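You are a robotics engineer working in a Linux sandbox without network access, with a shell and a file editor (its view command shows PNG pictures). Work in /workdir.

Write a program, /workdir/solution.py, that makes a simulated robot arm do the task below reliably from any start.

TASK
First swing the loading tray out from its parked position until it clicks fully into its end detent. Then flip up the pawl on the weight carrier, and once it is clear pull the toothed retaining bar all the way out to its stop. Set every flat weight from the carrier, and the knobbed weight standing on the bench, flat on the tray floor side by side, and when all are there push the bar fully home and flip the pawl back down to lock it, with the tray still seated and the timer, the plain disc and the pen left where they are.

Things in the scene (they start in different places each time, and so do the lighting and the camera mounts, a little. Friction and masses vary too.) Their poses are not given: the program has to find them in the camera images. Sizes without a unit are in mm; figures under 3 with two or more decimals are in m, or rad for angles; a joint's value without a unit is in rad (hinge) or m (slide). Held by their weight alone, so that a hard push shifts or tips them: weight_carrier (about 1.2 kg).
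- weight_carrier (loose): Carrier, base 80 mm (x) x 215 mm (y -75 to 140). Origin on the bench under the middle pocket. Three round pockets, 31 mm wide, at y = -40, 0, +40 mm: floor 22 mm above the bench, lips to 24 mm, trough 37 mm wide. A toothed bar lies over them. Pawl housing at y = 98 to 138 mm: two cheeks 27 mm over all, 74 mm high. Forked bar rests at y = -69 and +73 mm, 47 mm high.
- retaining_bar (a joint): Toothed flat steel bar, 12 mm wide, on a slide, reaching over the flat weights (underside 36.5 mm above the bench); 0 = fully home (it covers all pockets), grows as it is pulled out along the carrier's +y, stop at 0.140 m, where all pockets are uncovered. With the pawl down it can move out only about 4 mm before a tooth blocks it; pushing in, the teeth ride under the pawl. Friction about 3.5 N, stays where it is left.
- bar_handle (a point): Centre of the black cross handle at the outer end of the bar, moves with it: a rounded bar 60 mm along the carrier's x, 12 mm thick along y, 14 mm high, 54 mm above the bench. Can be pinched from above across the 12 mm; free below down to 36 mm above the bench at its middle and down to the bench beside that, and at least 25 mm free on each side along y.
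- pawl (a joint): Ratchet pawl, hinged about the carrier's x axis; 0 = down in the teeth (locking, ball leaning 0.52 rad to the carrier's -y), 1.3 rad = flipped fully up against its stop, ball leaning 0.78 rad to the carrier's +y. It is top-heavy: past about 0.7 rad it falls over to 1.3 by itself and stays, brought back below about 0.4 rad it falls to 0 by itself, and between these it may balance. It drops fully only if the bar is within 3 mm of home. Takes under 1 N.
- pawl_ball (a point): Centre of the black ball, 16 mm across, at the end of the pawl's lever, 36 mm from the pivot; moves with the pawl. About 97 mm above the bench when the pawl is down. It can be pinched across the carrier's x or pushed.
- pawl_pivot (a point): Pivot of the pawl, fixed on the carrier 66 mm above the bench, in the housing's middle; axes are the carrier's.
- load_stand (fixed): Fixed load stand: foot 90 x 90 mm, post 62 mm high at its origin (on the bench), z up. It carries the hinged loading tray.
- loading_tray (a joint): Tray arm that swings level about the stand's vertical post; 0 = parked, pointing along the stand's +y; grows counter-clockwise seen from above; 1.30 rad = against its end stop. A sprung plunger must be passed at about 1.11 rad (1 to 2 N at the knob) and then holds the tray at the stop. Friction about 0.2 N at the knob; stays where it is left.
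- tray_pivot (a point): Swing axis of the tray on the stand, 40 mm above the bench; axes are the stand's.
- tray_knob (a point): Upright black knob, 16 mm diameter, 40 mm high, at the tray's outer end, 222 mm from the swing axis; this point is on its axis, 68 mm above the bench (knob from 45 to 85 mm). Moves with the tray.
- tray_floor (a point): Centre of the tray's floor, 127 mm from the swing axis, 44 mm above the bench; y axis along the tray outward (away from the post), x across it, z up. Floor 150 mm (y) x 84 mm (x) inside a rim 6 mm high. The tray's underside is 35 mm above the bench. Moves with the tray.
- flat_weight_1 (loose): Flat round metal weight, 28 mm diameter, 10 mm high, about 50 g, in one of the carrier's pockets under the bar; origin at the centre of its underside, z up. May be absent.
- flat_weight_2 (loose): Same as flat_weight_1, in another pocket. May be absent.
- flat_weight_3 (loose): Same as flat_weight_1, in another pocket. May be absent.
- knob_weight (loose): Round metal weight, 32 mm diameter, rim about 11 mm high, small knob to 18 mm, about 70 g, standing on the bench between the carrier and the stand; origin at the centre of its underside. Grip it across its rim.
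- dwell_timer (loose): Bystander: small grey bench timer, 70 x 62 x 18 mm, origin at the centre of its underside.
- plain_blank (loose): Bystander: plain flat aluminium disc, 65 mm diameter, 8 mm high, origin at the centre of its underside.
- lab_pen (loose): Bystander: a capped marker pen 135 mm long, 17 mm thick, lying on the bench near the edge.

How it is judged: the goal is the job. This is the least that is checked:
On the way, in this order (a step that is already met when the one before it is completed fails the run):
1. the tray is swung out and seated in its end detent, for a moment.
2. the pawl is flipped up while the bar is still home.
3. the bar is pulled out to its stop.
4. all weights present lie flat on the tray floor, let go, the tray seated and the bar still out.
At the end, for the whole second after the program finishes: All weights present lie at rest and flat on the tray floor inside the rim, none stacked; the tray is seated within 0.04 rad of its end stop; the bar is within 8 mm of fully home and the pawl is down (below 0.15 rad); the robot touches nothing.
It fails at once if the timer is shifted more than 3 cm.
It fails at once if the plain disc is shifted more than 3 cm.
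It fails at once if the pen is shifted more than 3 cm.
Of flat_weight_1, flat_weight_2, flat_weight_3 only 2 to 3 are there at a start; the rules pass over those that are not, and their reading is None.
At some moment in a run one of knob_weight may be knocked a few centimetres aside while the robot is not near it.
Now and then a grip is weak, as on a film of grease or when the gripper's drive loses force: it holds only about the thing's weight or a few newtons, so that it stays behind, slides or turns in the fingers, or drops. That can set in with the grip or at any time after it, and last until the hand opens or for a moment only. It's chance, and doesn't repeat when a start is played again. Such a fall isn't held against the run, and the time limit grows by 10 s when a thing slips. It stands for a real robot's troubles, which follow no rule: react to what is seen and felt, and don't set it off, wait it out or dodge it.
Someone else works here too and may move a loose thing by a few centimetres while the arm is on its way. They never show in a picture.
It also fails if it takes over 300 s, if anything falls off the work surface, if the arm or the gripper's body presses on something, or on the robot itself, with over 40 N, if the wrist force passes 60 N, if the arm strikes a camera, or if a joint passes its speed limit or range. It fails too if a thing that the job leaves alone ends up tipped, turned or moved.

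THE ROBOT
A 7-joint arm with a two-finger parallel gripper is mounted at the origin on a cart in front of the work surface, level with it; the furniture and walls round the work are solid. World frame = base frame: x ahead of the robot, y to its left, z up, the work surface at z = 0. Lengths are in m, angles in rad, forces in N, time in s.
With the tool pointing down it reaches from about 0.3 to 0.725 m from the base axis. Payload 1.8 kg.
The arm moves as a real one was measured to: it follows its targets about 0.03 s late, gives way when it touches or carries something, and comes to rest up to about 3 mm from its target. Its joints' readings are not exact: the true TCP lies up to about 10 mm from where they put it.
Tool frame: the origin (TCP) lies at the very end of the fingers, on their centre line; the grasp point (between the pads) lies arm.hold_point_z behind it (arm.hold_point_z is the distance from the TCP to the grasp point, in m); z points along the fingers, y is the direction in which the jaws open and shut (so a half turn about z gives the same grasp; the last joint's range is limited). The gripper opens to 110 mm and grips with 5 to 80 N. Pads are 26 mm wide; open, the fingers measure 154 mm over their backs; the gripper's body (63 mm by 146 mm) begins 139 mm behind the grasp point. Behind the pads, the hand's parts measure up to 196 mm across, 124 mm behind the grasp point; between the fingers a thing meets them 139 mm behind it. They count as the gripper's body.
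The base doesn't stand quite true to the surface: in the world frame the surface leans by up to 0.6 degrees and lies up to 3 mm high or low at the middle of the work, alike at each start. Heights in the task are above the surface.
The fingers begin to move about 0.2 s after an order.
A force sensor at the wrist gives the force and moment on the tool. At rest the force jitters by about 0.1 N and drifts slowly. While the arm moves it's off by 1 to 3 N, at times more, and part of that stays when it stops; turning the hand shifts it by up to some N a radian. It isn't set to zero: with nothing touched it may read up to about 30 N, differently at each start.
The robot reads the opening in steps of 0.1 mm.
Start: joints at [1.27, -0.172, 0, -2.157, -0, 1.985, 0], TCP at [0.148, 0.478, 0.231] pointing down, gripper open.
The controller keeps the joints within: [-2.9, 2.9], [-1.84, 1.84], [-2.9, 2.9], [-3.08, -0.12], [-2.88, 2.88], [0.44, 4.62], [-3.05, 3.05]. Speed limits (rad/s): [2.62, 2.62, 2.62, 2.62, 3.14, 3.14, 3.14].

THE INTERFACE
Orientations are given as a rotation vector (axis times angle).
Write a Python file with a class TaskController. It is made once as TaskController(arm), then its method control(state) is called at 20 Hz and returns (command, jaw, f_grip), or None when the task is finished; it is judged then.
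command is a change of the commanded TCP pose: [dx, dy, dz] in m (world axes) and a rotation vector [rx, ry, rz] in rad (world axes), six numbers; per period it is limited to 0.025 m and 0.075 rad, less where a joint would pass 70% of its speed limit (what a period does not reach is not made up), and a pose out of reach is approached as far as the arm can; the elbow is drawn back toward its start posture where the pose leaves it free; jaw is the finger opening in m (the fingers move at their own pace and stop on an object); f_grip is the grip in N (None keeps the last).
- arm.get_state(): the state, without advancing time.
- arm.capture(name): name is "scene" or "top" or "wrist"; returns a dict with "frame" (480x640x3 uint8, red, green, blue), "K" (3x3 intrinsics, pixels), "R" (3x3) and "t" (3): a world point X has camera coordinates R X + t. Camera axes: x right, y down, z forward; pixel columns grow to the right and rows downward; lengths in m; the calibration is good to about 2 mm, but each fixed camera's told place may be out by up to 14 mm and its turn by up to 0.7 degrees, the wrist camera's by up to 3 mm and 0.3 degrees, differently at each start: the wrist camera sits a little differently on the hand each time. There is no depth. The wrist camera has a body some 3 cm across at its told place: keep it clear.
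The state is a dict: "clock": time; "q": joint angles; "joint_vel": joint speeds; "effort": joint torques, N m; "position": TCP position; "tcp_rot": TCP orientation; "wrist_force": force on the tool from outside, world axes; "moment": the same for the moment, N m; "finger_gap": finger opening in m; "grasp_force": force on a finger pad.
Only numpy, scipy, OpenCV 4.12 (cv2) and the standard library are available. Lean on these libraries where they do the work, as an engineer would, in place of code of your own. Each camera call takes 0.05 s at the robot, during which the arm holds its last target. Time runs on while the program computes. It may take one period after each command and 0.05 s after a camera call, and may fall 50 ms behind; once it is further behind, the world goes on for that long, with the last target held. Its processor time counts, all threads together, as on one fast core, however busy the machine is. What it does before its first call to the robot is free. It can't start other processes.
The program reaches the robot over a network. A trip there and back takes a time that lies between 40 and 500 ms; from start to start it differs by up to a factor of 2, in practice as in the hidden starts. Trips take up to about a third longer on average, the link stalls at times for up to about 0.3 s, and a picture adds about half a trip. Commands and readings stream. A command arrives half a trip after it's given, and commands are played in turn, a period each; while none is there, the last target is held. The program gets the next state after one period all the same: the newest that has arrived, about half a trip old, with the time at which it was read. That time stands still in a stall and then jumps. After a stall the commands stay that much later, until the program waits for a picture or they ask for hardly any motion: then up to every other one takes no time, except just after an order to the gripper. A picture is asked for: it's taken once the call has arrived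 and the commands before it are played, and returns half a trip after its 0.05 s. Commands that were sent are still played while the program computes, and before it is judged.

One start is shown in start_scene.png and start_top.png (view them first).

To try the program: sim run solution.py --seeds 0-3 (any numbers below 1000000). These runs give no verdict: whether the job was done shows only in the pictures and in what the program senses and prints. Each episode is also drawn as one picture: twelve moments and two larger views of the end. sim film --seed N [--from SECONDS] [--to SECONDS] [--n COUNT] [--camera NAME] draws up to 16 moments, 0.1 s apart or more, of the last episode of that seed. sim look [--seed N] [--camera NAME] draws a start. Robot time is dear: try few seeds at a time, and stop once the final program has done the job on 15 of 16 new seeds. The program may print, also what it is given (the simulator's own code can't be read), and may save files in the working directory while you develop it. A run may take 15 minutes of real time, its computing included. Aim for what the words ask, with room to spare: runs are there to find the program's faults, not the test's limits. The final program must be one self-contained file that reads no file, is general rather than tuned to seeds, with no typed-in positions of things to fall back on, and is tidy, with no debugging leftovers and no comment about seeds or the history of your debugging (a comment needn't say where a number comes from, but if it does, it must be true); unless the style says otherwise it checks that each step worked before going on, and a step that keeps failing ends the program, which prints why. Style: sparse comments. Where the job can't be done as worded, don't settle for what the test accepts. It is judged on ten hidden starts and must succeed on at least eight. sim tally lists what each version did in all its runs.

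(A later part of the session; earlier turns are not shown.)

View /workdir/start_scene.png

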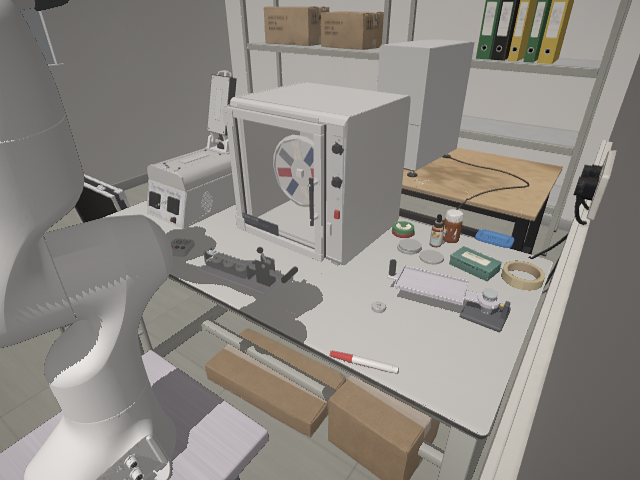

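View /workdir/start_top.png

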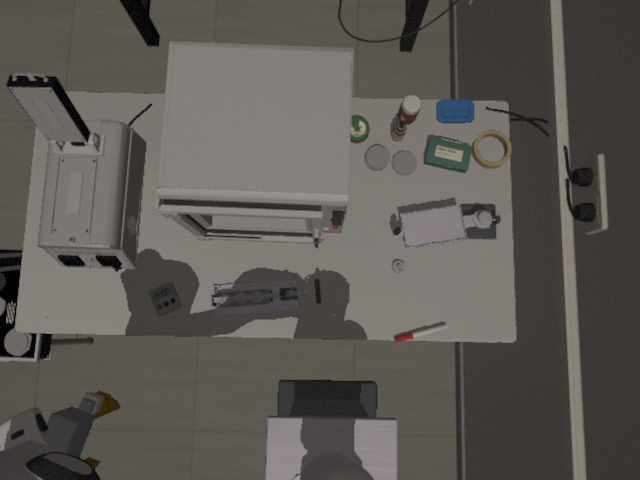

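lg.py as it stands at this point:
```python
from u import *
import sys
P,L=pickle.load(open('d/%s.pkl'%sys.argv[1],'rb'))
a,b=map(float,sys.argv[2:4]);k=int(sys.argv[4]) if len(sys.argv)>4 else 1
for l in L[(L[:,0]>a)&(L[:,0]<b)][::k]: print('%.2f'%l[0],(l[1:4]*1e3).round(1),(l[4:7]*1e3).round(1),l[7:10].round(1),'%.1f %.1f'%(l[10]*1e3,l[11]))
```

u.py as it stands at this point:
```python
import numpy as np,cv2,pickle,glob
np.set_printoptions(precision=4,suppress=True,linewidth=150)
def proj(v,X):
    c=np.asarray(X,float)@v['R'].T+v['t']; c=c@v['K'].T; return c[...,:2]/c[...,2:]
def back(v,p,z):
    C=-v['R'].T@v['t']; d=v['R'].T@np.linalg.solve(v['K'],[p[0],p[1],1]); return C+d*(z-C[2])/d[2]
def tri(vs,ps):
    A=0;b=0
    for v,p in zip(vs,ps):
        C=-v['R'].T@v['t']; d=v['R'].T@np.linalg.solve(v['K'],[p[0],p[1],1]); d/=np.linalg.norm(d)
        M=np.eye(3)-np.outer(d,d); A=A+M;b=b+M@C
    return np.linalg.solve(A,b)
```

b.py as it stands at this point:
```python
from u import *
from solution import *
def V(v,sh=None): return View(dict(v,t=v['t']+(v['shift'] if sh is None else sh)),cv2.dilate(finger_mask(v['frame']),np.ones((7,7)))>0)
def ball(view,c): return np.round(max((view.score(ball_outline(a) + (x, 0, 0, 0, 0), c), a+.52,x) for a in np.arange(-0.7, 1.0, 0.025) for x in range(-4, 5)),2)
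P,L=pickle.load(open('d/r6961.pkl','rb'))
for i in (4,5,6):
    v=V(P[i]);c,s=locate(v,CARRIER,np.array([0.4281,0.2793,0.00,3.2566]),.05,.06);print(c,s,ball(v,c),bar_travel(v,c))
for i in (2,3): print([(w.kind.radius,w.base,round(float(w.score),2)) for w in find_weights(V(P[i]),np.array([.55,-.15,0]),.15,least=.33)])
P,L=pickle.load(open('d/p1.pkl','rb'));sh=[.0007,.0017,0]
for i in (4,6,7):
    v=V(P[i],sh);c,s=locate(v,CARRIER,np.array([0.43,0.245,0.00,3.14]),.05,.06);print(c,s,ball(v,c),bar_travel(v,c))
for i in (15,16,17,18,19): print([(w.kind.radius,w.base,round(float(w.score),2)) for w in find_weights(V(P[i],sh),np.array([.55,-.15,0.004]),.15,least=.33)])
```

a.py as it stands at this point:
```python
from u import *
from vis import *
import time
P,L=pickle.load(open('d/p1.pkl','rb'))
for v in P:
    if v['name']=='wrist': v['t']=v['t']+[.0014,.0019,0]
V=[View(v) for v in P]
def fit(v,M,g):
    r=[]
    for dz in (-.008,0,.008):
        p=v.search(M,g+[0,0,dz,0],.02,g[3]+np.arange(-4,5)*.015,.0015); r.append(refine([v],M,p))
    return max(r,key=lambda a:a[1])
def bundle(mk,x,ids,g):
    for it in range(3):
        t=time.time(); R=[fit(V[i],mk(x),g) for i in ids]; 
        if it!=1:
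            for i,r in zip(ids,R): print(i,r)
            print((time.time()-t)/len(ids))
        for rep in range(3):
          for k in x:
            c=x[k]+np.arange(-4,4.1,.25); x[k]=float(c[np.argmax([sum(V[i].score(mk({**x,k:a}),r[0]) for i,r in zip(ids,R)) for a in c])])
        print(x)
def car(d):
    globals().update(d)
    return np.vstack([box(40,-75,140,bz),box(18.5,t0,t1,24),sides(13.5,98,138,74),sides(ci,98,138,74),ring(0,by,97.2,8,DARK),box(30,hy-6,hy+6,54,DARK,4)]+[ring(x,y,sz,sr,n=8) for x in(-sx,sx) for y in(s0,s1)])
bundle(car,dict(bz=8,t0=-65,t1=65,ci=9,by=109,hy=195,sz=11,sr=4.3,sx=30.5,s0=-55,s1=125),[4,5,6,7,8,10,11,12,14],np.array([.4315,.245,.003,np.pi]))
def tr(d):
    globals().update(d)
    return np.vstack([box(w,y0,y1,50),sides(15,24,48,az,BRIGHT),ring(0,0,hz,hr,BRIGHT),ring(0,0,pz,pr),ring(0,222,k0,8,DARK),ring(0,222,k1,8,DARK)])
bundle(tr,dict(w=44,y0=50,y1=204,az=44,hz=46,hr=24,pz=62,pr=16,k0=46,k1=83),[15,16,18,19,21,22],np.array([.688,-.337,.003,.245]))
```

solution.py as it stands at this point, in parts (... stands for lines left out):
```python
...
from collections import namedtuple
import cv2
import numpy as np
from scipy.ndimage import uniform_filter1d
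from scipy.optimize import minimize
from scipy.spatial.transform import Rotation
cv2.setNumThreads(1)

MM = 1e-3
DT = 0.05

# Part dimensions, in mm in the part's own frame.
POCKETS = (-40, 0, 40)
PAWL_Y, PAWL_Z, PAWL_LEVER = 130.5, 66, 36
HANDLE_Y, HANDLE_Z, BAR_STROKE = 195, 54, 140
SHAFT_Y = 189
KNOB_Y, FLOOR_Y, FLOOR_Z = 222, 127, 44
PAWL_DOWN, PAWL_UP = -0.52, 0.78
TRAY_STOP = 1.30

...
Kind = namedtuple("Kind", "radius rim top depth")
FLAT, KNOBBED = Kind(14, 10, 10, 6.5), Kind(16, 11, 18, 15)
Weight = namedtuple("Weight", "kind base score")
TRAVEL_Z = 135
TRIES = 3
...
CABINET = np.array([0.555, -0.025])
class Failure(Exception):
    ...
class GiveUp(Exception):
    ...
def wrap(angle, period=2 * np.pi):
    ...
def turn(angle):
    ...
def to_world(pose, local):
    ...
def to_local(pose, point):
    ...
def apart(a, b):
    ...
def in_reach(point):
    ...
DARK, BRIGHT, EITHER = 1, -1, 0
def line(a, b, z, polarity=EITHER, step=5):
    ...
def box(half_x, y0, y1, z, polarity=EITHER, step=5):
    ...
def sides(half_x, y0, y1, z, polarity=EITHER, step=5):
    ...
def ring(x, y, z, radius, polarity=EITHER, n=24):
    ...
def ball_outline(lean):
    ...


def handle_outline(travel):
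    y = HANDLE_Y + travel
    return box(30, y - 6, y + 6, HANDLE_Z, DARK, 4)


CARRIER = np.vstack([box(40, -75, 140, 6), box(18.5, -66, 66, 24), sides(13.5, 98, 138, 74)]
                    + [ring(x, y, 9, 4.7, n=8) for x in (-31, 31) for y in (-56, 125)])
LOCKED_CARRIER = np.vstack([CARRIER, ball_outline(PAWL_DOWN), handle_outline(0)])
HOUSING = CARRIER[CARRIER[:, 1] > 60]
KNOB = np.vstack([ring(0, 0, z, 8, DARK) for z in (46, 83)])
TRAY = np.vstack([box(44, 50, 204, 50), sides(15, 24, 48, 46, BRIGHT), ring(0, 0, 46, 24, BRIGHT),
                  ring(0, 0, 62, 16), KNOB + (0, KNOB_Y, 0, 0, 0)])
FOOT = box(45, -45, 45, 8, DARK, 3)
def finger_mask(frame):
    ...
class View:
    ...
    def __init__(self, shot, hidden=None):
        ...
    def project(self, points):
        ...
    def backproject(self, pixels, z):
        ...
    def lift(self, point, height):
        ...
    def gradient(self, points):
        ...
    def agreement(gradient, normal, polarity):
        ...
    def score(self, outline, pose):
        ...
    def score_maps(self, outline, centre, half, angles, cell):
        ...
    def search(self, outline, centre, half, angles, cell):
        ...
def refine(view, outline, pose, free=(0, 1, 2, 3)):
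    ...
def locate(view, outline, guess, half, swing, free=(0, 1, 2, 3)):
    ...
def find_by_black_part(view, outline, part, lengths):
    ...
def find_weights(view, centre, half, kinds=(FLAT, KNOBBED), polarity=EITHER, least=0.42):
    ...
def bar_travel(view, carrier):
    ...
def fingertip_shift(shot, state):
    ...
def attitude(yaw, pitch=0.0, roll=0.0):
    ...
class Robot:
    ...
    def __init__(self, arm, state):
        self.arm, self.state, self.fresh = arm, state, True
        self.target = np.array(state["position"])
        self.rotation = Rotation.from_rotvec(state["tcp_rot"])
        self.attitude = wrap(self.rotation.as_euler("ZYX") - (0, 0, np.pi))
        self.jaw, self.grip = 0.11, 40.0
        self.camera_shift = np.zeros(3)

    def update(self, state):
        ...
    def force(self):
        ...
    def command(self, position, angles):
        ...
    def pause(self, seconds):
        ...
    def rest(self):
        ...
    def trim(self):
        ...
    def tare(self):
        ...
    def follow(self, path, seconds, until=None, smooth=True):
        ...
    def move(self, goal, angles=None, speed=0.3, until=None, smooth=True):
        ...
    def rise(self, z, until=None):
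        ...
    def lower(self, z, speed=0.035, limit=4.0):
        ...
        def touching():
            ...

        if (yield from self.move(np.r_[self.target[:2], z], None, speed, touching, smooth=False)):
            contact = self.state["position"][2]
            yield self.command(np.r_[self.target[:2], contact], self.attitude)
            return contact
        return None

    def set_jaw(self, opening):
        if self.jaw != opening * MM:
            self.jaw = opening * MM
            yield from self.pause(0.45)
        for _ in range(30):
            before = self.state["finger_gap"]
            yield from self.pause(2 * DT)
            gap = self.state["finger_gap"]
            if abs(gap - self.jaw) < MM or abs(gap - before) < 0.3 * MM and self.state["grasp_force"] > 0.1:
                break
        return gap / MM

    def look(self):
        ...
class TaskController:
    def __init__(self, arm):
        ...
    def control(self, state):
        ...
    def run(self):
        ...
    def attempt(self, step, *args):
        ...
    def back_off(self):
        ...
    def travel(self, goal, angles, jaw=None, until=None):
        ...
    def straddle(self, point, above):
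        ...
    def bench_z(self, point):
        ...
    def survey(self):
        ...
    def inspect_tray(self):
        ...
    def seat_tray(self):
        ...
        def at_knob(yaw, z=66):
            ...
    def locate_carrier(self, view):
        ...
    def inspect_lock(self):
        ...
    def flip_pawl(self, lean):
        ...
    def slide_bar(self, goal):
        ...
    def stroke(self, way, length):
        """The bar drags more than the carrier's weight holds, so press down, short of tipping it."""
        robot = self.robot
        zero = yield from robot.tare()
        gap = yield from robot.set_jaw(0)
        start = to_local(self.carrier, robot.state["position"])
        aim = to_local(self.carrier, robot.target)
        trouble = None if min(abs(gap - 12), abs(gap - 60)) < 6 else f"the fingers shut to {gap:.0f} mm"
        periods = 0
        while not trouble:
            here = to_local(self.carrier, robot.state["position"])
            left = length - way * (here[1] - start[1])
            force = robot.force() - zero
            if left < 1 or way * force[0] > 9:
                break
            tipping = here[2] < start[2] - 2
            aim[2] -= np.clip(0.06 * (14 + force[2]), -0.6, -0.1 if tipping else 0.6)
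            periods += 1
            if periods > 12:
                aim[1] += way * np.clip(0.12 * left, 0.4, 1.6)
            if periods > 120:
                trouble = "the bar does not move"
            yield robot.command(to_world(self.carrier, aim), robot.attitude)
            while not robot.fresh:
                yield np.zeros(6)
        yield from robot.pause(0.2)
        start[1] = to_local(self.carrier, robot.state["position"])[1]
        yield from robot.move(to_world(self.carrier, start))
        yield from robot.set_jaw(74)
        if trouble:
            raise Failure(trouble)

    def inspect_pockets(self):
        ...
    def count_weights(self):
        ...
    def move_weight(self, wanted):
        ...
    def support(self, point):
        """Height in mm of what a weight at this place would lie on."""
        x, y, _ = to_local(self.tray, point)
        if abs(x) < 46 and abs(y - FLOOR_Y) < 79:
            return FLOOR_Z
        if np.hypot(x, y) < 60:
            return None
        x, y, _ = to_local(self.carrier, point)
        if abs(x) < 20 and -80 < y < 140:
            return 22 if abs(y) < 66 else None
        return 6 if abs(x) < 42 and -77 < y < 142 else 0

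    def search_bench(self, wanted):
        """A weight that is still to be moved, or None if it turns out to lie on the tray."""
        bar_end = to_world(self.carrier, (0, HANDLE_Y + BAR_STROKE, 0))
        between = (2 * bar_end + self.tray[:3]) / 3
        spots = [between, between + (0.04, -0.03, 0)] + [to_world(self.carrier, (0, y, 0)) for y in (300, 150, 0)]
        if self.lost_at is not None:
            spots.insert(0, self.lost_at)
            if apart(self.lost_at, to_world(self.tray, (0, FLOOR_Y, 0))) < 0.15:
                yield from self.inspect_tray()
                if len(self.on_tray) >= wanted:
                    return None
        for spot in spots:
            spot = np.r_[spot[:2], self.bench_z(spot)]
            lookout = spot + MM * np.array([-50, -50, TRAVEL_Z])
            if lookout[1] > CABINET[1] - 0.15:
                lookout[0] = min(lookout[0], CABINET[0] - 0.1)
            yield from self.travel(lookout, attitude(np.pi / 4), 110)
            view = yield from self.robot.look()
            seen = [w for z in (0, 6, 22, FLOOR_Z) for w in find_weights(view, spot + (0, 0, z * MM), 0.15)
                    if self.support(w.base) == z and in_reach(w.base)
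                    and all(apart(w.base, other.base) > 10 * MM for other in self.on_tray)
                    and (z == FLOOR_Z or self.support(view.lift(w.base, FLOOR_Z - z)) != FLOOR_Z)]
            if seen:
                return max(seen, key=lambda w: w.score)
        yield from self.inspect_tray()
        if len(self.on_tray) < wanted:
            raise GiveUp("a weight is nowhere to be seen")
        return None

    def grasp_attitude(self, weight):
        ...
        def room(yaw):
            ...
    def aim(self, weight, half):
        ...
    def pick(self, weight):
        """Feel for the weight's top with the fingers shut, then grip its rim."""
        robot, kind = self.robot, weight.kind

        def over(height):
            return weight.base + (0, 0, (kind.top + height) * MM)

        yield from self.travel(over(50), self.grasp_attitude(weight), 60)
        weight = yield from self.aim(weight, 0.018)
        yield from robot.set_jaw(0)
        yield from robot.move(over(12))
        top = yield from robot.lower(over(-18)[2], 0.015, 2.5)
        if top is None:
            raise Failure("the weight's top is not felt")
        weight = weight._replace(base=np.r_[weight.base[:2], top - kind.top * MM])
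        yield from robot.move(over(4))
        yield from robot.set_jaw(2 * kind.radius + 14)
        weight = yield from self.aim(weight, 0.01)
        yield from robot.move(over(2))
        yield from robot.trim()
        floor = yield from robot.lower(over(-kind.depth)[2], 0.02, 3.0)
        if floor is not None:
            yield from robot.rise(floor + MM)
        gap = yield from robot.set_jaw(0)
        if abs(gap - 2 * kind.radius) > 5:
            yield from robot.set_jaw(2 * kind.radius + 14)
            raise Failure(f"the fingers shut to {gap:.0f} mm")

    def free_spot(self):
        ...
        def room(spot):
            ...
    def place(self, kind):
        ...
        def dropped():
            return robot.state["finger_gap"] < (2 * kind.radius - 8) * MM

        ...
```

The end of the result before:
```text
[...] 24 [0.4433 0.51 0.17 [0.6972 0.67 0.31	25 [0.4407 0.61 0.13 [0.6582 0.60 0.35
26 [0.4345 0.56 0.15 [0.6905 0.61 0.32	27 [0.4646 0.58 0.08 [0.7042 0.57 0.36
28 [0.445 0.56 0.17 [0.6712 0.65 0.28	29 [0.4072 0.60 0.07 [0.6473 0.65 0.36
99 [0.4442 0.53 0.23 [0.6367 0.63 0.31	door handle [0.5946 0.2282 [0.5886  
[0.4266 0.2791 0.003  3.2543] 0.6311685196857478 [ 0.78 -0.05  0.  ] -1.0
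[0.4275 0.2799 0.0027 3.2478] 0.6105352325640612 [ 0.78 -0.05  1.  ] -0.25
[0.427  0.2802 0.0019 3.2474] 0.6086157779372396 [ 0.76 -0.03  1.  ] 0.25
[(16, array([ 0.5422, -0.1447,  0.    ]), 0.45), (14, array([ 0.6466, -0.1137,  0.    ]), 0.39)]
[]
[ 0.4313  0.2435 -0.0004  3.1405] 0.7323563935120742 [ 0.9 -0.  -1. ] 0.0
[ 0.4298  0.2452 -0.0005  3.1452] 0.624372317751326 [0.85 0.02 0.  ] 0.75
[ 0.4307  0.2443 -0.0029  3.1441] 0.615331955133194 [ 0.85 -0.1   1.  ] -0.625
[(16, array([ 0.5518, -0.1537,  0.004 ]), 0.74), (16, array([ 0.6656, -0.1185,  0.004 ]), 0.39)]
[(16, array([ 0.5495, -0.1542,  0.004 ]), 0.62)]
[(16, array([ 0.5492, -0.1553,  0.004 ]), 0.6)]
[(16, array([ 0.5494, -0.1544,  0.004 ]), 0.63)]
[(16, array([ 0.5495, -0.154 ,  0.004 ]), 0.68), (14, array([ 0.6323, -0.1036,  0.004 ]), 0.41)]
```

```bash
cd /workdir; cat solution.py dbg_tail.py > dbg.py; time sim run dbg.py --seeds 1; cat $(ls -t d/r*.txt|head -1)
```

```text
seed 1: ran (102.41 s, 5.53 s of it while the program computed)
  peaks (forces smoothed over 0.04 s; joint_speed as a share of its limit): {'wrist_N': 16.04, 'joint_speed': 0.46}; upsets: ['knob_weight knocked at 38.6 s']
  printed:
    80 s, move_weight: the fingers shut to 23 mm
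    90 s, move_weight: the fingers shut to 23 mm
    100 s, move_weight: the fingers shut to 18 mm
    Stopped: move_weight: the fingers shut to 18 mm (3 tries)
    log r6961
seed 1 drawn, picture: /workdir/pics/film_8_1.png
1 run
   0.1 [1] survey (array([0.4129, 0.2934, 0.    , 3.2505]), array([ 0.6473, -0.3364,  0.    ,  0.0974]), array([-0.0017,  0.0014,  0.    ]))
   7.6 [2] locate 204 [ 0.6657 -0.3552  0.0025  0.0983] 0.64
   7.6 [2] weights
   7.6 [2] inspect_tray ('0.088', [])
  13.5 [2] lower (None, array([ 0.6438, -0.1343,  0.0726]))
  23.3 [3] locate 204 [ 0.6656 -0.3563  0.0032  1.3008] 0.62
  23.3 [3] weights
  23.3 [3] inspect_tray ('1.291', [])
  27.7 [4] locate 232 [0.4272 0.2796 0.0014 3.2651] 0.63
  27.7 [4] inspect_lock pawl -0.03 bar 0.0
  31.1 [4] lower (None, array([0.4411, 0.1575, 0.0938]))
  35.1 [5] locate 232 [0.427  0.28   0.0019 3.2489] 0.60
  35.1 [5] inspect_lock pawl 1.30 bar 0.1
  36.2 [6] locate 232 [0.4269 0.2801 0.0019 3.2483] 0.60
  36.2 [6] inspect_lock pawl 1.30 bar 0.1
  41.8 [6] lower (None, array([0.4468, 0.0859, 0.0402]))
  45.8 [6] stroke ('F med', array([  3.5,  -2.7, -11.8]), 'max', array([ 4.6,  4.1, 15.5]), 'moved', array([  3.6, -35.5,  -0.2]), 'sink 2.7 gap 57.1')
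  46.1 [7] locate 113 [0.4266 0.2788 0.0019 3.2483] 0.57
  51.4 [7] stroke ('F med', array([  3.4,  -1.6, -13.1]), 'max', array([ 4.4,  3.1, 14.4]), 'moved', array([  4. , -34.4,  -0.4]), 'sink 1.6 gap 9.2')
  51.6 [8] locate 113 [0.4265 0.2784 0.0019 3.2483] 0.59
  56.8 [8] stroke ('F med', array([  3.4,  -1.9, -12.7]), 'max', array([ 4. ,  3.3, 14.4]), 'moved', array([  3.6, -34.6,  -0.3]), 'sink 2.1 gap 9.2')
  57.1 [9] locate 113 [0.4257 0.278  0.0019 3.2483] 0.58
  62.3 [9] stroke ('F med', array([  3.4,  -2.6, -12.4]), 'max', array([ 4.4,  4.4, 13.7]), 'moved', array([  3.6, -37.6,  -0.4]), 'sink 2.3 gap 9.3')
  62.6 [10] locate 113 [0.4253 0.2778 0.0019 3.2483] 0.59
  66.3 [11] locate 232 [0.4233 0.2785 0.0027 3.2502] 0.63
  68.6 [12] inspect_lock pawl 1.27 bar 140.4
  71.3 [13] locate 232 [ 0.4233  0.2764 -0.0002  3.2516] 0.64
  71.3 [13] weights r14 [0.4187 0.3165 0.0218] 0.92;
  71.3 [13] weights
  71.3 [13] weights r14 [0.4278 0.2346 0.0218] 0.91;
  72.2 [14] locate 232 [0.4232 0.2762 0.     3.2514] 0.64
  72.2 [14] weights r14 [0.4188 0.3166 0.022 ] 0.91;
  72.2 [14] weights
  72.2 [14] weights r14 [0.4278 0.2346 0.022 ] 0.91;
  73.9 [15] weights r14 [0.428  0.2338 0.022 ] 0.90;
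  76.2 [15] lower (0.0412, array([0.4273, 0.2344, 0.0412]))
  77.2 [16] weights r14 [0.4295 0.2373 0.0312] 0.75;
  79.1 [16] lower (None, array([0.4294, 0.2373, 0.0373]))
  82.5 [17] locate 232 [0.4232 0.2762 0.0003 3.2515] 0.63
  82.5 [17] weights r14 [0.4187 0.3167 0.0223] 0.91;
  82.5 [17] weights
  82.5 [17] weights r14 [0.4295 0.2356 0.0223] 0.90;
  84.0 [18] weights r14 [0.4297 0.2349 0.0223] 0.89;
  86.4 [18] lower (0.0413, array([0.4296, 0.235 , 0.0413]))
  87.4 [19] weights r14 [0.4296 0.2374 0.0313] 0.72;
  89.0 [19] lower (None, array([0.4297, 0.2372, 0.0373]))
  92.3 [20] locate 232 [0.4232 0.2763 0.0004 3.2519] 0.63
  92.3 [20] weights r14 [0.4187 0.3167 0.0224] 0.91;
  92.3 [20] weights
  92.3 [20] weights r14 [0.4295 0.2358 0.0224] 0.90;
  94.0 [21] weights r14 [0.4297 0.235  0.0224] 0.90;
  96.3 [21] lower (0.0409, array([0.4296, 0.2351, 0.0409]))
  97.3 [22] weights r14 [0.4296 0.2374 0.0309] 0.74;
  98.9 [22] lower (None, array([0.4297, 0.237 , 0.037 ]))

real	1m38.879s
user	0m0.028s
sys	0m0.012s
```

```bash
cd /workdir; python3 lg.py r6961 75 80.6 2; cat > b.py <<'E'
from u import *
from solution import *
for n in('r6931','r6961'):
    P,L=pickle.load(open('d/%s.pkl'%n,'rb'))
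    v=P[0];st=v['st'];R=Rotation.from_rotvec(st['tcp_rot']);g=st['finger_gap'];m=finger_mask(v['frame'])>0
    print(v['K'].ravel(),R.inv().apply(-v['R'].T@v['t']-st['position']),g,proj(v,st['position']+R.apply([[x,y,0] for x in(.0125,-.0125) for y in(-g/2,g/2)])).ravel())
    t=230+np.nonzero(m[230:,200:330].any(1))[0].min()
    print(t,[(int(np.nonzero(m[r,:330])[0].max()),int(330+np.nonzero(m[r,330:])[0].min())) for r in range(t+4,t+55,5)])
cv2.imwrite('m.png',np.hstack([cv2.resize(P[i]['frame'][180:340,250:410,::-1],None,fx=4,fy=4,interpolation=cv2.INTER_CUBIC) for i in(15,16,22)]))
E
python3 b.py; sim film --seed 1 --from 98.7 --to 99.9 --n 4 --camera wrist
```

View /workdir/m.png

```text
75.01 [426.1 234.5  70.1] [428.  233.9  48.8] [-3.2  1.6  0.7] 0.4 0.0
75.11 [425.9 234.1  54. ] [428.  233.8  44. ] [-4.5  2.   3.1] 0.4 0.0
75.21 [426.6 234.1  42. ] [428.  233.8  44. ] [-3.8  1.6  4.2] 0.4 0.0
75.31 [428.4 235.   43.1] [428.  233.8  44. ] [-3.9  2.7  1.6] 0.4 0.0
75.41 [428.4 235.2  44.6] [428.  233.8  44. ] [-3.8  2.   2. ] 0.4 0.0
75.51 [427.5 234.6  44. ] [428.  233.8  44. ] [-4.4  1.6  1.9] 0.4 0.0
75.61 [427.4 234.5  44. ] [428.  233.8  44. ] [-4.1  1.9  2. ] 0.4 0.0
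75.71 [427.4 234.5  44. ] [428.  233.8  44. ] [-3.9  2.1  2. ] 0.4 0.0
75.81 [427.4 234.5  44. ] [428.  233.8  42.5] [-3.9  1.8  2.1] 0.4 0.0
75.91 [427.4 234.5  43.9] [428.  233.8  41. ] [-4.   2.3  1.6] 0.4 0.0
76.01 [427.  234.2  42.8] [428.  233.8  39.5] [-4.   1.   2.3] 0.4 0.0
76.11 [427.1 234.3  41.2] [428.  233.8  38. ] [-4.7 -0.2 -4.3] 0.4 3.8
76.21 [427.3 234.4  41.2] [428.  233.8  42.3] [-4.6  0.4 -2.9] 0.4 2.6
76.31 [427.5 234.5  41.5] [428.  233.8  45.2] [-4.6  0.6 -0.2] 0.4 1.4
76.41 [428.  234.8  42.4] [428.  233.8  45.2] [-4.   2.   2.8] 0.4 0.0
76.51 [428.2 234.9  44.3] [428.  233.8  45.2] [-3.9  2.1  1.7] 0.4 0.0
76.61 [428.  234.7  45. ] [428.  233.8  45.2] [-4.2  2.1  2.4] 0.4 0.0
76.71 [427.9 234.7  44.9] [428.  233.8  45.2] [-4.4  2.   2.3] 17.5 0.0
76.81 [427.9 234.7  44.9] [428.  233.8  45.2] [-4.3  2.2  2.3] 38.8 0.0
76.91 [427.9 234.7  44.9] [428.  233.8  45.2] [-4.3  2.2  2.4] 41.6 0.0
77.01 [427.9 234.7  44.9] [428.  233.8  45.2] [-4.2  2.   2.1] 42.0 0.0
77.11 [427.9 234.7  44.9] [428.  233.8  45.2] [-4.   2.   2.2] 42.0 0.0
77.21 [427.9 234.6  44.9] [428.4 234.7  44.7] [-4.3  2.   2.2] 42.0 0.0
77.47 [427.9 234.7  44.9] [429.5 237.3  43.2] [-4.5  2.1  2.2] 42.0 0.0
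77.57 [427.8 235.4  44.7] [429.5 237.3  43.2] [-4.5  1.1  2.1] 42.0 0.0
77.67 [428.1 237.8  43.3] [429.5 237.3  43.2] [-4.2  2.   2.1] 42.0 0.0
77.78 [428.4 238.1  42.7] [429.5 237.3  43.2] [-4.6  1.3  2.7] 42.0 0.0
77.88 [428.6 237.8  42.8] [429.5 237.3  43.2] [-4.3  1.8  2.5] 42.0 0.0
77.97 [428.7 237.7  42.8] [429.5 237.3  43.2] [-4.2  1.8  2.7] 42.0 0.0
78.08 [429.  237.7  42.9] [429.5 237.3  43.2] [-4.   1.5  2.7] 42.0 0.0
78.17 [429.8 237.5  43.4] [429.5 237.3  43.2] [-4.4  1.6  2.6] 42.0 0.0
78.28 [429.9 237.5  43.4] [429.5 237.3  43.2] [-4.4  2.1  2.5] 42.0 0.0
78.38 [429.9 237.5  43.4] [429.5 237.3  43.2] [-4.5  1.6  2.5] 42.0 0.0
78.47 [429.9 237.5  43.4] [429.5 237.3  43.2] [-4.5  1.8  2.4] 42.0 0.0
78.58 [429.9 237.6  43.4] [429.5 237.3  43.2] [-4.1  1.9  2.4] 42.0 0.0
78.67 [429.8 237.6  43.4] [429.5 237.3  42.3] [-4.5  1.7  2.5] 42.0 0.0
78.78 [429.9 237.6  43.4] [429.5 237.3  40.4] [-4.3  1.8  2.5] 42.0 0.0
78.88 [429.6 237.4  42.9] [429.5 237.3  38.5] [-4.3  1.6  1.9] 42.0 0.0
78.97 [429.2 237.2  40.9] [429.5 237.3  36.6] [-4.3  1.8  2.1] 42.0 0.0
79.08 [429.4 237.3  38.4] [429.5 237.3  34.7] [-4.1  1.9  2.5] 42.0 0.0
79.17 [429.4 237.3  36.4] [429.5 237.3  34.7] [-4.5  1.8  2.2] 42.0 0.0
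79.28 [429.4 237.4  35.2] [429.5 237.3  34.7] [-4.1  1.5  2.6] 42.0 0.0
79.38 [429.5 237.4  35.1] [429.5 237.3  34.7] [-4.2  2.   2.4] 42.0 0.0
79.47 [429.6 237.4  35.1] [429.5 237.3  34.7] [-4.3  2.3  2. ] 25.0 4.9
79.58 [429.6 237.4  35.1] [429.5 237.3  34.7] [-4.   1.9  2.4] 22.7 40.0
79.67 [429.6 237.4  35.1] [429.5 237.3  34.7] [-4.2  2.   2.2] 22.7 40.0
79.78 [429.6 237.4  35.1] [429.5 237.3  34.7] [-4.2  2.   2.3] 22.7 40.0
79.88 [429.6 237.4  35.1] [429.5 237.3  34.7] [-4.2  2.   2.2] 22.7 40.0
79.97 [429.6 237.4  35.1] [429.5 237.3  34.7] [-4.3  1.7  2.3] 25.8 1.5
80.08 [429.6 237.4  35.1] [429.5 237.3  34.7] [-4.2  2.   2. ] 39.9 0.0
80.17 [429.6 237.4  35.1] [429.5 237.3  34.7] [-4.1  2.   2.4] 41.7 0.0
80.28 [429.6 237.4  35.1] [429.6 237.4  35.1] [-4.1  2.   2.2] 42.0 0.0
80.38 [429.6 237.4  35.1] [429.6 237.4  35.1] [-4.   2.3  2.2] 42.0 0.0
80.47 [429.5 237.5  35.1] [429.6 237.4  35.1] [-4.3  2.2  2.3] 42.0 0.0
80.58 [429.5 237.4  35.1] [429.6 237.4  36.6] [-4.3  1.9  2.2] 42.0 0.0
[381.6377   0.     323.852    0.     381.6377 236.1857   0.       0.       1.    ] [ 0.0736 -0.0078 -0.2203] 0.110544 [244.4154 254.1194 429.1576 254.1268 246.2925 293.4741 426.6593 293.4766]
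258 [(245, 432), (245, 431), (245, 431), (245, 431), (246, 430), (246, 430), (246, 430), (246, 430), (244, 434), (242, 437), (239, 441)]
[381.6377   0.     323.852    0.     381.6377 236.1857   0.       0.       1.    ] [ 0.0736 -0.0078 -0.2203] 0.110544 [244.4145 254.1187 429.1568 254.1256 246.2918 293.4734 426.6586 293.4754]
257 [(240, 429), (240, 430), (241, 427), (241, 427), (241, 426), (241, 426), (242, 426), (242, 426), (240, 430), (237, 433), (234, 436)]
picture: /workdir/pics/part_1_1.png
```

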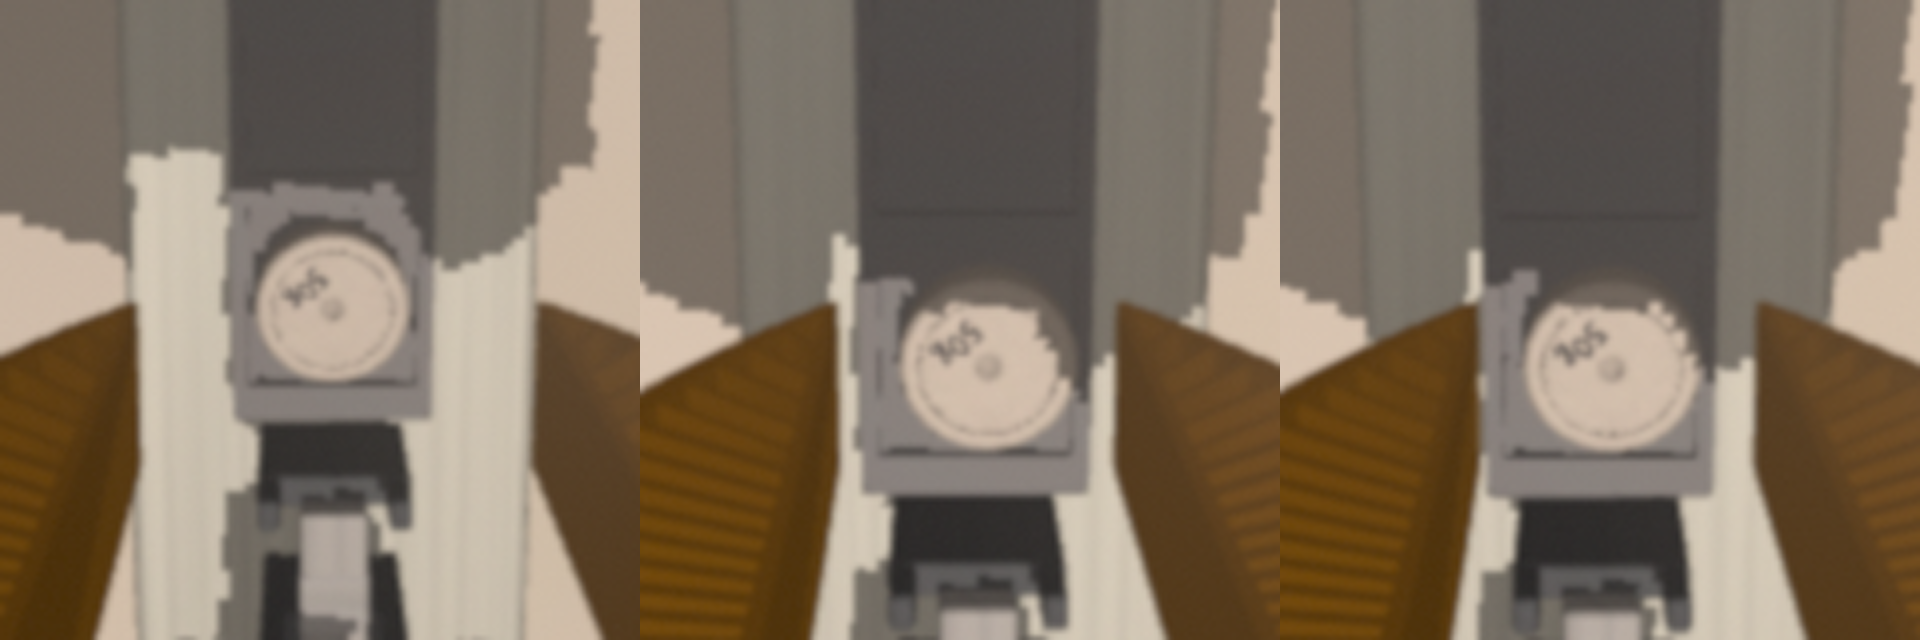

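```bash
cd /workdir; cat > a.py <<'E'
from u import *
from solution import *
P,L=pickle.load(open('d/p1.pkl','rb'))
V={i:View(dict(P[i],t=P[i]['t']+[.0009,.0019,0]),cv2.dilate(finger_mask(P[i]['frame']),np.ones((7,7)))>0) for i in [4,5,6,7,10,11,12,14]}
def car(d):
    globals().update(d)
    return np.vstack([box(bw,b0,b1,bz),box(tw,t0,t1,24),sides(13.5,98,138,74),ring(0,by,97.2,8,DARK)]+[ring(x,y,sz,sr,n=8) for x in(-sx,sx) for y in(s0,s1)])
x=dict(bw=40,b0=-74,b1=139,bz=6,tw=18.5,t0=-65,t1=65,by=112,sz=9,sr=4.5,sx=30.5,s0=-55,s1=124)
for z in (0,.0045):
  R={i:np.array([.431,.245,z,3.143]) for i in V}
  for it in range(3):
    R={i:refine(V[i],car(x),R[i],(0,1,3))[0] for i in V}
    for k in x:
        c=x[k]+np.arange(-2,2.1,.25); x[k]=float(c[np.argmax([sum(V[i].score(car({**x,k:a}),R[i]) for i in V) for a in c])])
  print(z,x,np.mean([V[i].score(car(x),R[i]) for i in V]))
  for i in V: print(i,R[i],refine(V[i],car(x),R[i])[0][2].round(4))
E
python3 a.py
```

```text
0 {'bw': 39.5, 'b0': -76.25, 'b1': 141.5, 'bz': 8.0, 'tw': 19.0, 't0': -65.5, 't1': 66.75, 'by': 112.0, 'sz': 11.0, 'sr': 4.75, 'sx': 30.75, 's0': -56.0, 's1': 124.5} 0.7014372062370984
4 [0.431  0.2436 0.     3.1419] -0.0014
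5 [0.431  0.2425 0.     3.1418] -0.0008
6 [0.4305 0.2448 0.     3.1426] -0.0001
7 [0.4316 0.2463 0.     3.1417] 0.0024
10 [0.4315 0.2448 0.     3.1405] -0.0006
11 [0.431  0.2437 0.     3.1419] 0.0003
12 [0.4313 0.2443 0.     3.1394] 0.0014
14 [0.4313 0.2454 0.     3.1419] -0.0016
0.0045 {'bw': 39.0, 'b0': -74.0, 'b1': 140.5, 'bz': 8.0, 'tw': 18.5, 't0': -63.75, 't1': 66.75, 'by': 111.25, 'sz': 9.25, 'sr': 4.75, 'sx': 30.5, 's0': -54.75, 's1': 124.25} 0.7077438427124463
4 [0.4308 0.2449 0.0045 3.1414] 0.0037
5 [0.4308 0.2444 0.0045 3.1423] 0.003
6 [0.431  0.2454 0.0045 3.1432] 0.0045
7 [0.4321 0.2458 0.0045 3.1421] 0.0073
10 [0.4317 0.2448 0.0045 3.1402] 0.0041
11 [0.4313 0.2443 0.0045 3.1415] 0.0047
12 [0.4316 0.2443 0.0045 3.1396] 0.0052
14 [0.4315 0.2454 0.0045 3.1414] 0.0037
```

```bash
cd /workdir; python3 - <<'E'
s=open('solution.py').read()
s=s.replace("box(40, -75, 140, 6), box(18.5, -66, 66, 24)","box(39, -74, 140, 8), box(18.5, -64, 66, 24)").replace("(-31, 31) for y in (-56, 125)","(-30.5, 30.5) for y in (-55, 124)").replace("= 130.5, 66","= 129.5, 66").replace("= 195, 54","= 194, 54")
s=s.replace("return 6 if abs(x) < 42","return 8 if abs(x) < 42").replace("(0, 6, 22, FLOOR_Z)","(0, 8, 22, FLOOR_Z)")
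s=s.replace("yield from robot.move(over(12))","yield from robot.move(over(18))")
s=s.replace('''    def set_jaw(self, opening):
        if''','''    def set_jaw(self, opening, grip=20.0):
        self.grip = grip
        if''').replace("0.11, 40.0","0.11, 20.0").replace('''set_jaw(0)
        start =''','''set_jaw(0, 40.0)
        start =''')
s=s.replace("if abs(gap - 2 * kind.radius) > 5:","if not -7 < gap - 2 * kind.radius < 5:").replace("(2 * kind.radius - 8) * MM","kind.radius * MM")
open('solution.py','w').write(s)
E
cat > dbg_x.py <<'E'
_aim=_T.aim
def aim(s,w,half):
    w=yield from _aim(s,w,half)
    if half<.012 and w.kind is FLAT and not _S.get('x'):
        _S['x']=1; r=s.robot; p=r.target.copy()
        yield from r.move(np.r_[w.base[:2],p[2]]); yield from r.trim(); yield from r.set_jaw(32)
        yield from r.lower(w.base[2]-.006,.01,2.5); yield from r.move(p); yield from r.set_jaw(42)
    return w
_T.aim=aim
E
cat solution.py dbg_tail.py dbg_x.py > dbg.py; time sim run dbg.py --seeds 2; cat $(ls -t d/r*.txt|head -1)
```

```text
seed 2: ran (199.06 s, 9.01 s of it while the program computed)
  peaks (forces smoothed over 0.04 s; joint_speed as a share of its limit): {'wrist_N': 16.78, 'joint_speed': 0.46}; upsets: ['knob_weight was moved 19 mm at 6.1 s', 'knob_weight knocked at 45.7 s']
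  printed:
    172 s, slide_bar: the fingers shut to 6 mm
    184 s, slide_bar: the fingers shut to 6 mm
    197 s, slide_bar: the fingers shut to 6 mm
    Stopped: slide_bar: the fingers shut to 6 mm (3 tries)
    log r6989
seed 2 drawn, picture: /workdir/pics/film_9_2.png
1 run
   0.1 [1] survey (array([0.4255, 0.2457, 0.    , 3.1533]), array([ 0.6824, -0.3429,  0.    ,  0.1263]), array([0.0007, 0.0017, 0.    ]))
   8.0 [2] locate 204 [ 0.6786 -0.3452  0.0025  0.117 ] 0.64
   8.0 [2] weights r14 [ 0.5893 -0.1672  0.0465] 0.52;
   8.0 [2] inspect_tray ('0.172', [])
  13.8 [2] lower (None, array([ 0.6525, -0.1247,  0.0715]))
  23.8 [3] locate 204 [ 0.6793 -0.3466  0.0032  1.2434] 0.66
  23.8 [3] weights
  23.8 [3] inspect_tray ('1.298', [])
  27.7 [4] locate 232 [0.419  0.2459 0.0031 3.148 ] 0.66
  27.7 [4] inspect_lock pawl -0.03 bar 0.0
  30.6 [4] lower (None, array([0.4191, 0.1234, 0.0965]))
  34.6 [5] locate 232 [0.4189 0.246  0.0032 3.1481] 0.66
  34.6 [5] inspect_lock pawl 1.27 bar -0.1
  35.5 [6] locate 232 [0.4189 0.2461 0.003  3.1483] 0.66
  35.5 [6] inspect_lock pawl 1.30 bar 0.1
  40.9 [6] lower (None, array([0.4192, 0.0518, 0.0375]))
  45.0 [6] stroke ('F med', array([  3.8,  -3.2, -12.6]), 'max', array([ 5.2,  5.2, 16.1]), 'moved', array([  0.3, -34.8,  -0.2]), 'sink 1.8 gap 57.1')
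  45.3 [7] locate 113 [0.4192 0.2443 0.003  3.1483] 0.58
  50.1 [7] stroke ('F med', array([  3.8,  -2.1, -13. ]), 'max', array([ 4.4,  4. , 15.7]), 'moved', array([  0.6, -34.3,  -0.5]), 'sink 1.5 gap 9.2')
  50.5 [8] locate 113 [0.4193 0.2438 0.003  3.1483] 0.62
  55.4 [8] stroke ('F med', array([  3.4,  -2.6, -12.9]), 'max', array([ 5. ,  4.5, 15.9]), 'moved', array([  0.5, -34.3,  -0.3]), 'sink 1.7 gap 9.2')
  55.7 [9] locate 113 [0.4185 0.2437 0.003  3.1483] 0.63
  60.7 [9] stroke ('F med', array([  3.4,  -2.6, -12.4]), 'max', array([ 4.9,  4.4, 15.5]), 'moved', array([ -0.1, -37.4,  -0.4]), 'sink 2.0 gap 9.3')
  61.0 [10] locate 113 [0.4178 0.2435 0.003  3.1483] 0.63
  64.6 [11] locate 232 [0.415  0.2456 0.0023 3.1536] 0.68
  66.4 [12] inspect_lock pawl 1.32 bar 141.4
  69.0 [13] locate 232 [0.4155 0.2444 0.0017 3.1518] 0.72
  69.0 [13] weights r14 [0.4151 0.2838 0.0237] 0.88;
  69.0 [13] weights r14 [0.4155 0.2428 0.0237] 0.90;
  69.0 [13] weights r14 [0.4158 0.2023 0.0237] 0.90;
  69.9 [14] locate 232 [0.4155 0.2444 0.0013 3.1508] 0.72
  69.9 [14] weights r14 [0.4153 0.2837 0.0233] 0.87;
  69.9 [14] weights r14 [0.4156 0.2428 0.0233] 0.89;
  69.9 [14] weights r14 [0.4158 0.2022 0.0233] 0.91;
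  71.4 [15] weights r14 [0.4158 0.2015 0.0233] 0.90;
  74.0 [15] lower (0.0408, array([0.415 , 0.2021, 0.0408]))
  75.0 [16] weights r14 [0.416  0.2035 0.0308] 0.76;
  78.3 [16] lower (0.0328, array([0.4158, 0.2033, 0.0327]))
  80.5 [16] lower (None, array([0.4158, 0.2031, 0.036 ]))
  81.1 [16] pick (0.02397, array([0.4159, 0.2032, 0.0343]))
  87.8 [16] lower (0.0495, array([ 0.581 , -0.3332,  0.0495]))
  90.5 [17] locate 204 [ 0.6795 -0.3463  0.0034  1.2455] 0.66
  90.5 [17] weights r14 [ 0.582  -0.3328  0.0474] 0.76;
  90.5 [17] inspect_tray ('1.300', [[-18.3, 96.8]])
  94.8 [18] locate 232 [0.4157 0.2439 0.0014 3.1518] 0.71
  94.8 [18] weights r14 [0.4154 0.2835 0.0234] 0.88;
  94.8 [18] weights r14 [0.4157 0.2425 0.0234] 0.90;
  94.8 [18] weights
  96.7 [19] weights r14 [0.4152 0.2414 0.0234] 0.89;
  99.3 [19] lower (0.041, array([0.414 , 0.2418, 0.041 ]))
 100.3 [20] weights r14 [0.4153 0.2437 0.031 ] 0.76;
 102.2 [20] lower (None, array([0.4151, 0.244 , 0.0362]))
 102.7 [20] pick (0.021150000000000002, array([0.4152, 0.244 , 0.0346]))
 109.4 [20] lower (0.053, array([ 0.5929, -0.2967,  0.053 ]))
 112.2 [21] locate 204 [ 0.6797 -0.3468  0.0024  1.2474] 0.65
 112.2 [21] weights r14 [ 0.5935 -0.2977  0.0464] 0.78; r14 [ 0.5819 -0.3328  0.0464] 0.77;
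 112.2 [21] inspect_tray ('1.302', [[-17.8, 97.1], [19.2, 97.3]])
 116.3 [22] locate 232 [0.4156 0.2442 0.0015 3.1515] 0.71
 116.3 [22] weights r14 [0.4153 0.2835 0.0235] 0.87;
 116.3 [22] weights
 116.3 [22] weights
 118.4 [23] weights r14 [0.4143 0.2815 0.0235] 0.90;
 121.0 [23] lower (0.0416, array([0.4136, 0.2814, 0.0415]))
 122.0 [24] weights r14 [0.4147 0.284  0.0316] 0.78;
 123.9 [24] lower (None, array([0.4146, 0.2843, 0.0369]))
 124.4 [24] pick (0.021150000000000002, array([0.4147, 0.2843, 0.0353]))
 131.8 [24] lower (0.0527, array([ 0.5239, -0.3146,  0.0525]))
 134.7 [25] locate 204 [ 0.6794 -0.3461  0.0037  1.2441] 0.66
 134.7 [25] weights r14 [ 0.5936 -0.2976  0.0477] 0.77; r14 [ 0.5257 -0.3143  0.0477] 0.77; r14 [ 0.582  -0.3327  0.0477] 0.76;
 134.7 [25] inspect_tray ('1.299', [[-18.6, 96.6], [-19.2, 155.8], [18.3, 96.8]])
 136.8 [26] weights r16 [ 0.6068 -0.3185  0.0029] 0.78; r16 [ 0.6202 -0.1893  0.0029] 0.71;
 136.8 [26] weights r16 [ 0.6035 -0.3154  0.0109] 0.75; r16 [ 0.6174 -0.1883  0.0109] 0.68;
 136.8 [26] weights r16 [ 0.5984 -0.3077  0.0249] 0.77; r14 [ 0.6122 -0.1883  0.0249] 0.71; r16 [ 0.5255 -0.3245  0.0249] 0.46;
 136.8 [26] weights r14 [ 0.5936 -0.2995  0.0469] 0.78; r14 [ 0.6055 -0.1864  0.0469] 0.71; r14 [ 0.5245 -0.316   0.0469] 0.47;
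 139.2 [27] weights r16 [ 0.6181 -0.1877  0.0029] 0.72;
 142.5 [27] lower (0.0234, array([ 0.617 , -0.1882,  0.023 ]))
 143.5 [28] weights r16 [ 0.6185 -0.1879  0.0054] 0.68;
 145.9 [28] lower (None, array([ 0.6186, -0.188 ,  0.012 ]))
 146.5 [28] pick (0.026085, array([ 0.6188, -0.1881,  0.0083]))
 150.8 [28] lower (0.0513, array([ 0.5363, -0.2774,  0.0513]))
 153.6 [29] locate 204 [ 0.6793 -0.3462  0.0039  1.2439] 0.65
 153.6 [29] weights r14 [ 0.5934 -0.2976  0.0479] 0.79; r16 [ 0.5372 -0.2772  0.0479] 0.78; r14 [ 0.5257 -0.3144  0.0479] 0.78; r14 [ 0.5819 -0.3326  0.0479] 0.76;
 153.6 [29] inspect_tray ('1.299', [[-18.4, 96.6], [-19.2, 155.7], [19.7, 156.8], [18.5, 96.9]])
 157.8 [30] locate 232 [0.4151 0.2451 0.0029 3.1541] 0.68
 159.6 [31] inspect_lock pawl 1.30 bar 140.8
 164.6 [31] lower (None, array([0.417 , 0.0208, 0.037 ]))
 168.8 [31] stroke ('F med', array([ -3.9,  -2.2, -14.3]), 'max', array([ 4.8,  3.3, 15.8]), 'moved', array([-0.1, 35. , -0.3]), 'sink 1.0 gap 6.8')
 169.1 [32] locate 113 [0.4157 0.2432 0.0029 3.1541] 0.68
 175.7 [33] locate 232 [0.4126 0.2451 0.0035 3.1579] 0.67
 177.5 [34] inspect_lock pawl 1.27 bar 105.5
 182.2 [34] lower (None, array([0.4153, 0.0209, 0.0393]))
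 188.2 [35] locate 232 [0.4126 0.2458 0.0024 3.1477] 0.68
 190.2 [36] inspect_lock pawl 1.32 bar 106.4
 194.8 [36] lower (None, array([0.413 , 0.0214, 0.0365]))

real	3m28.377s
user	0m0.029s
sys	0m0.012s
```

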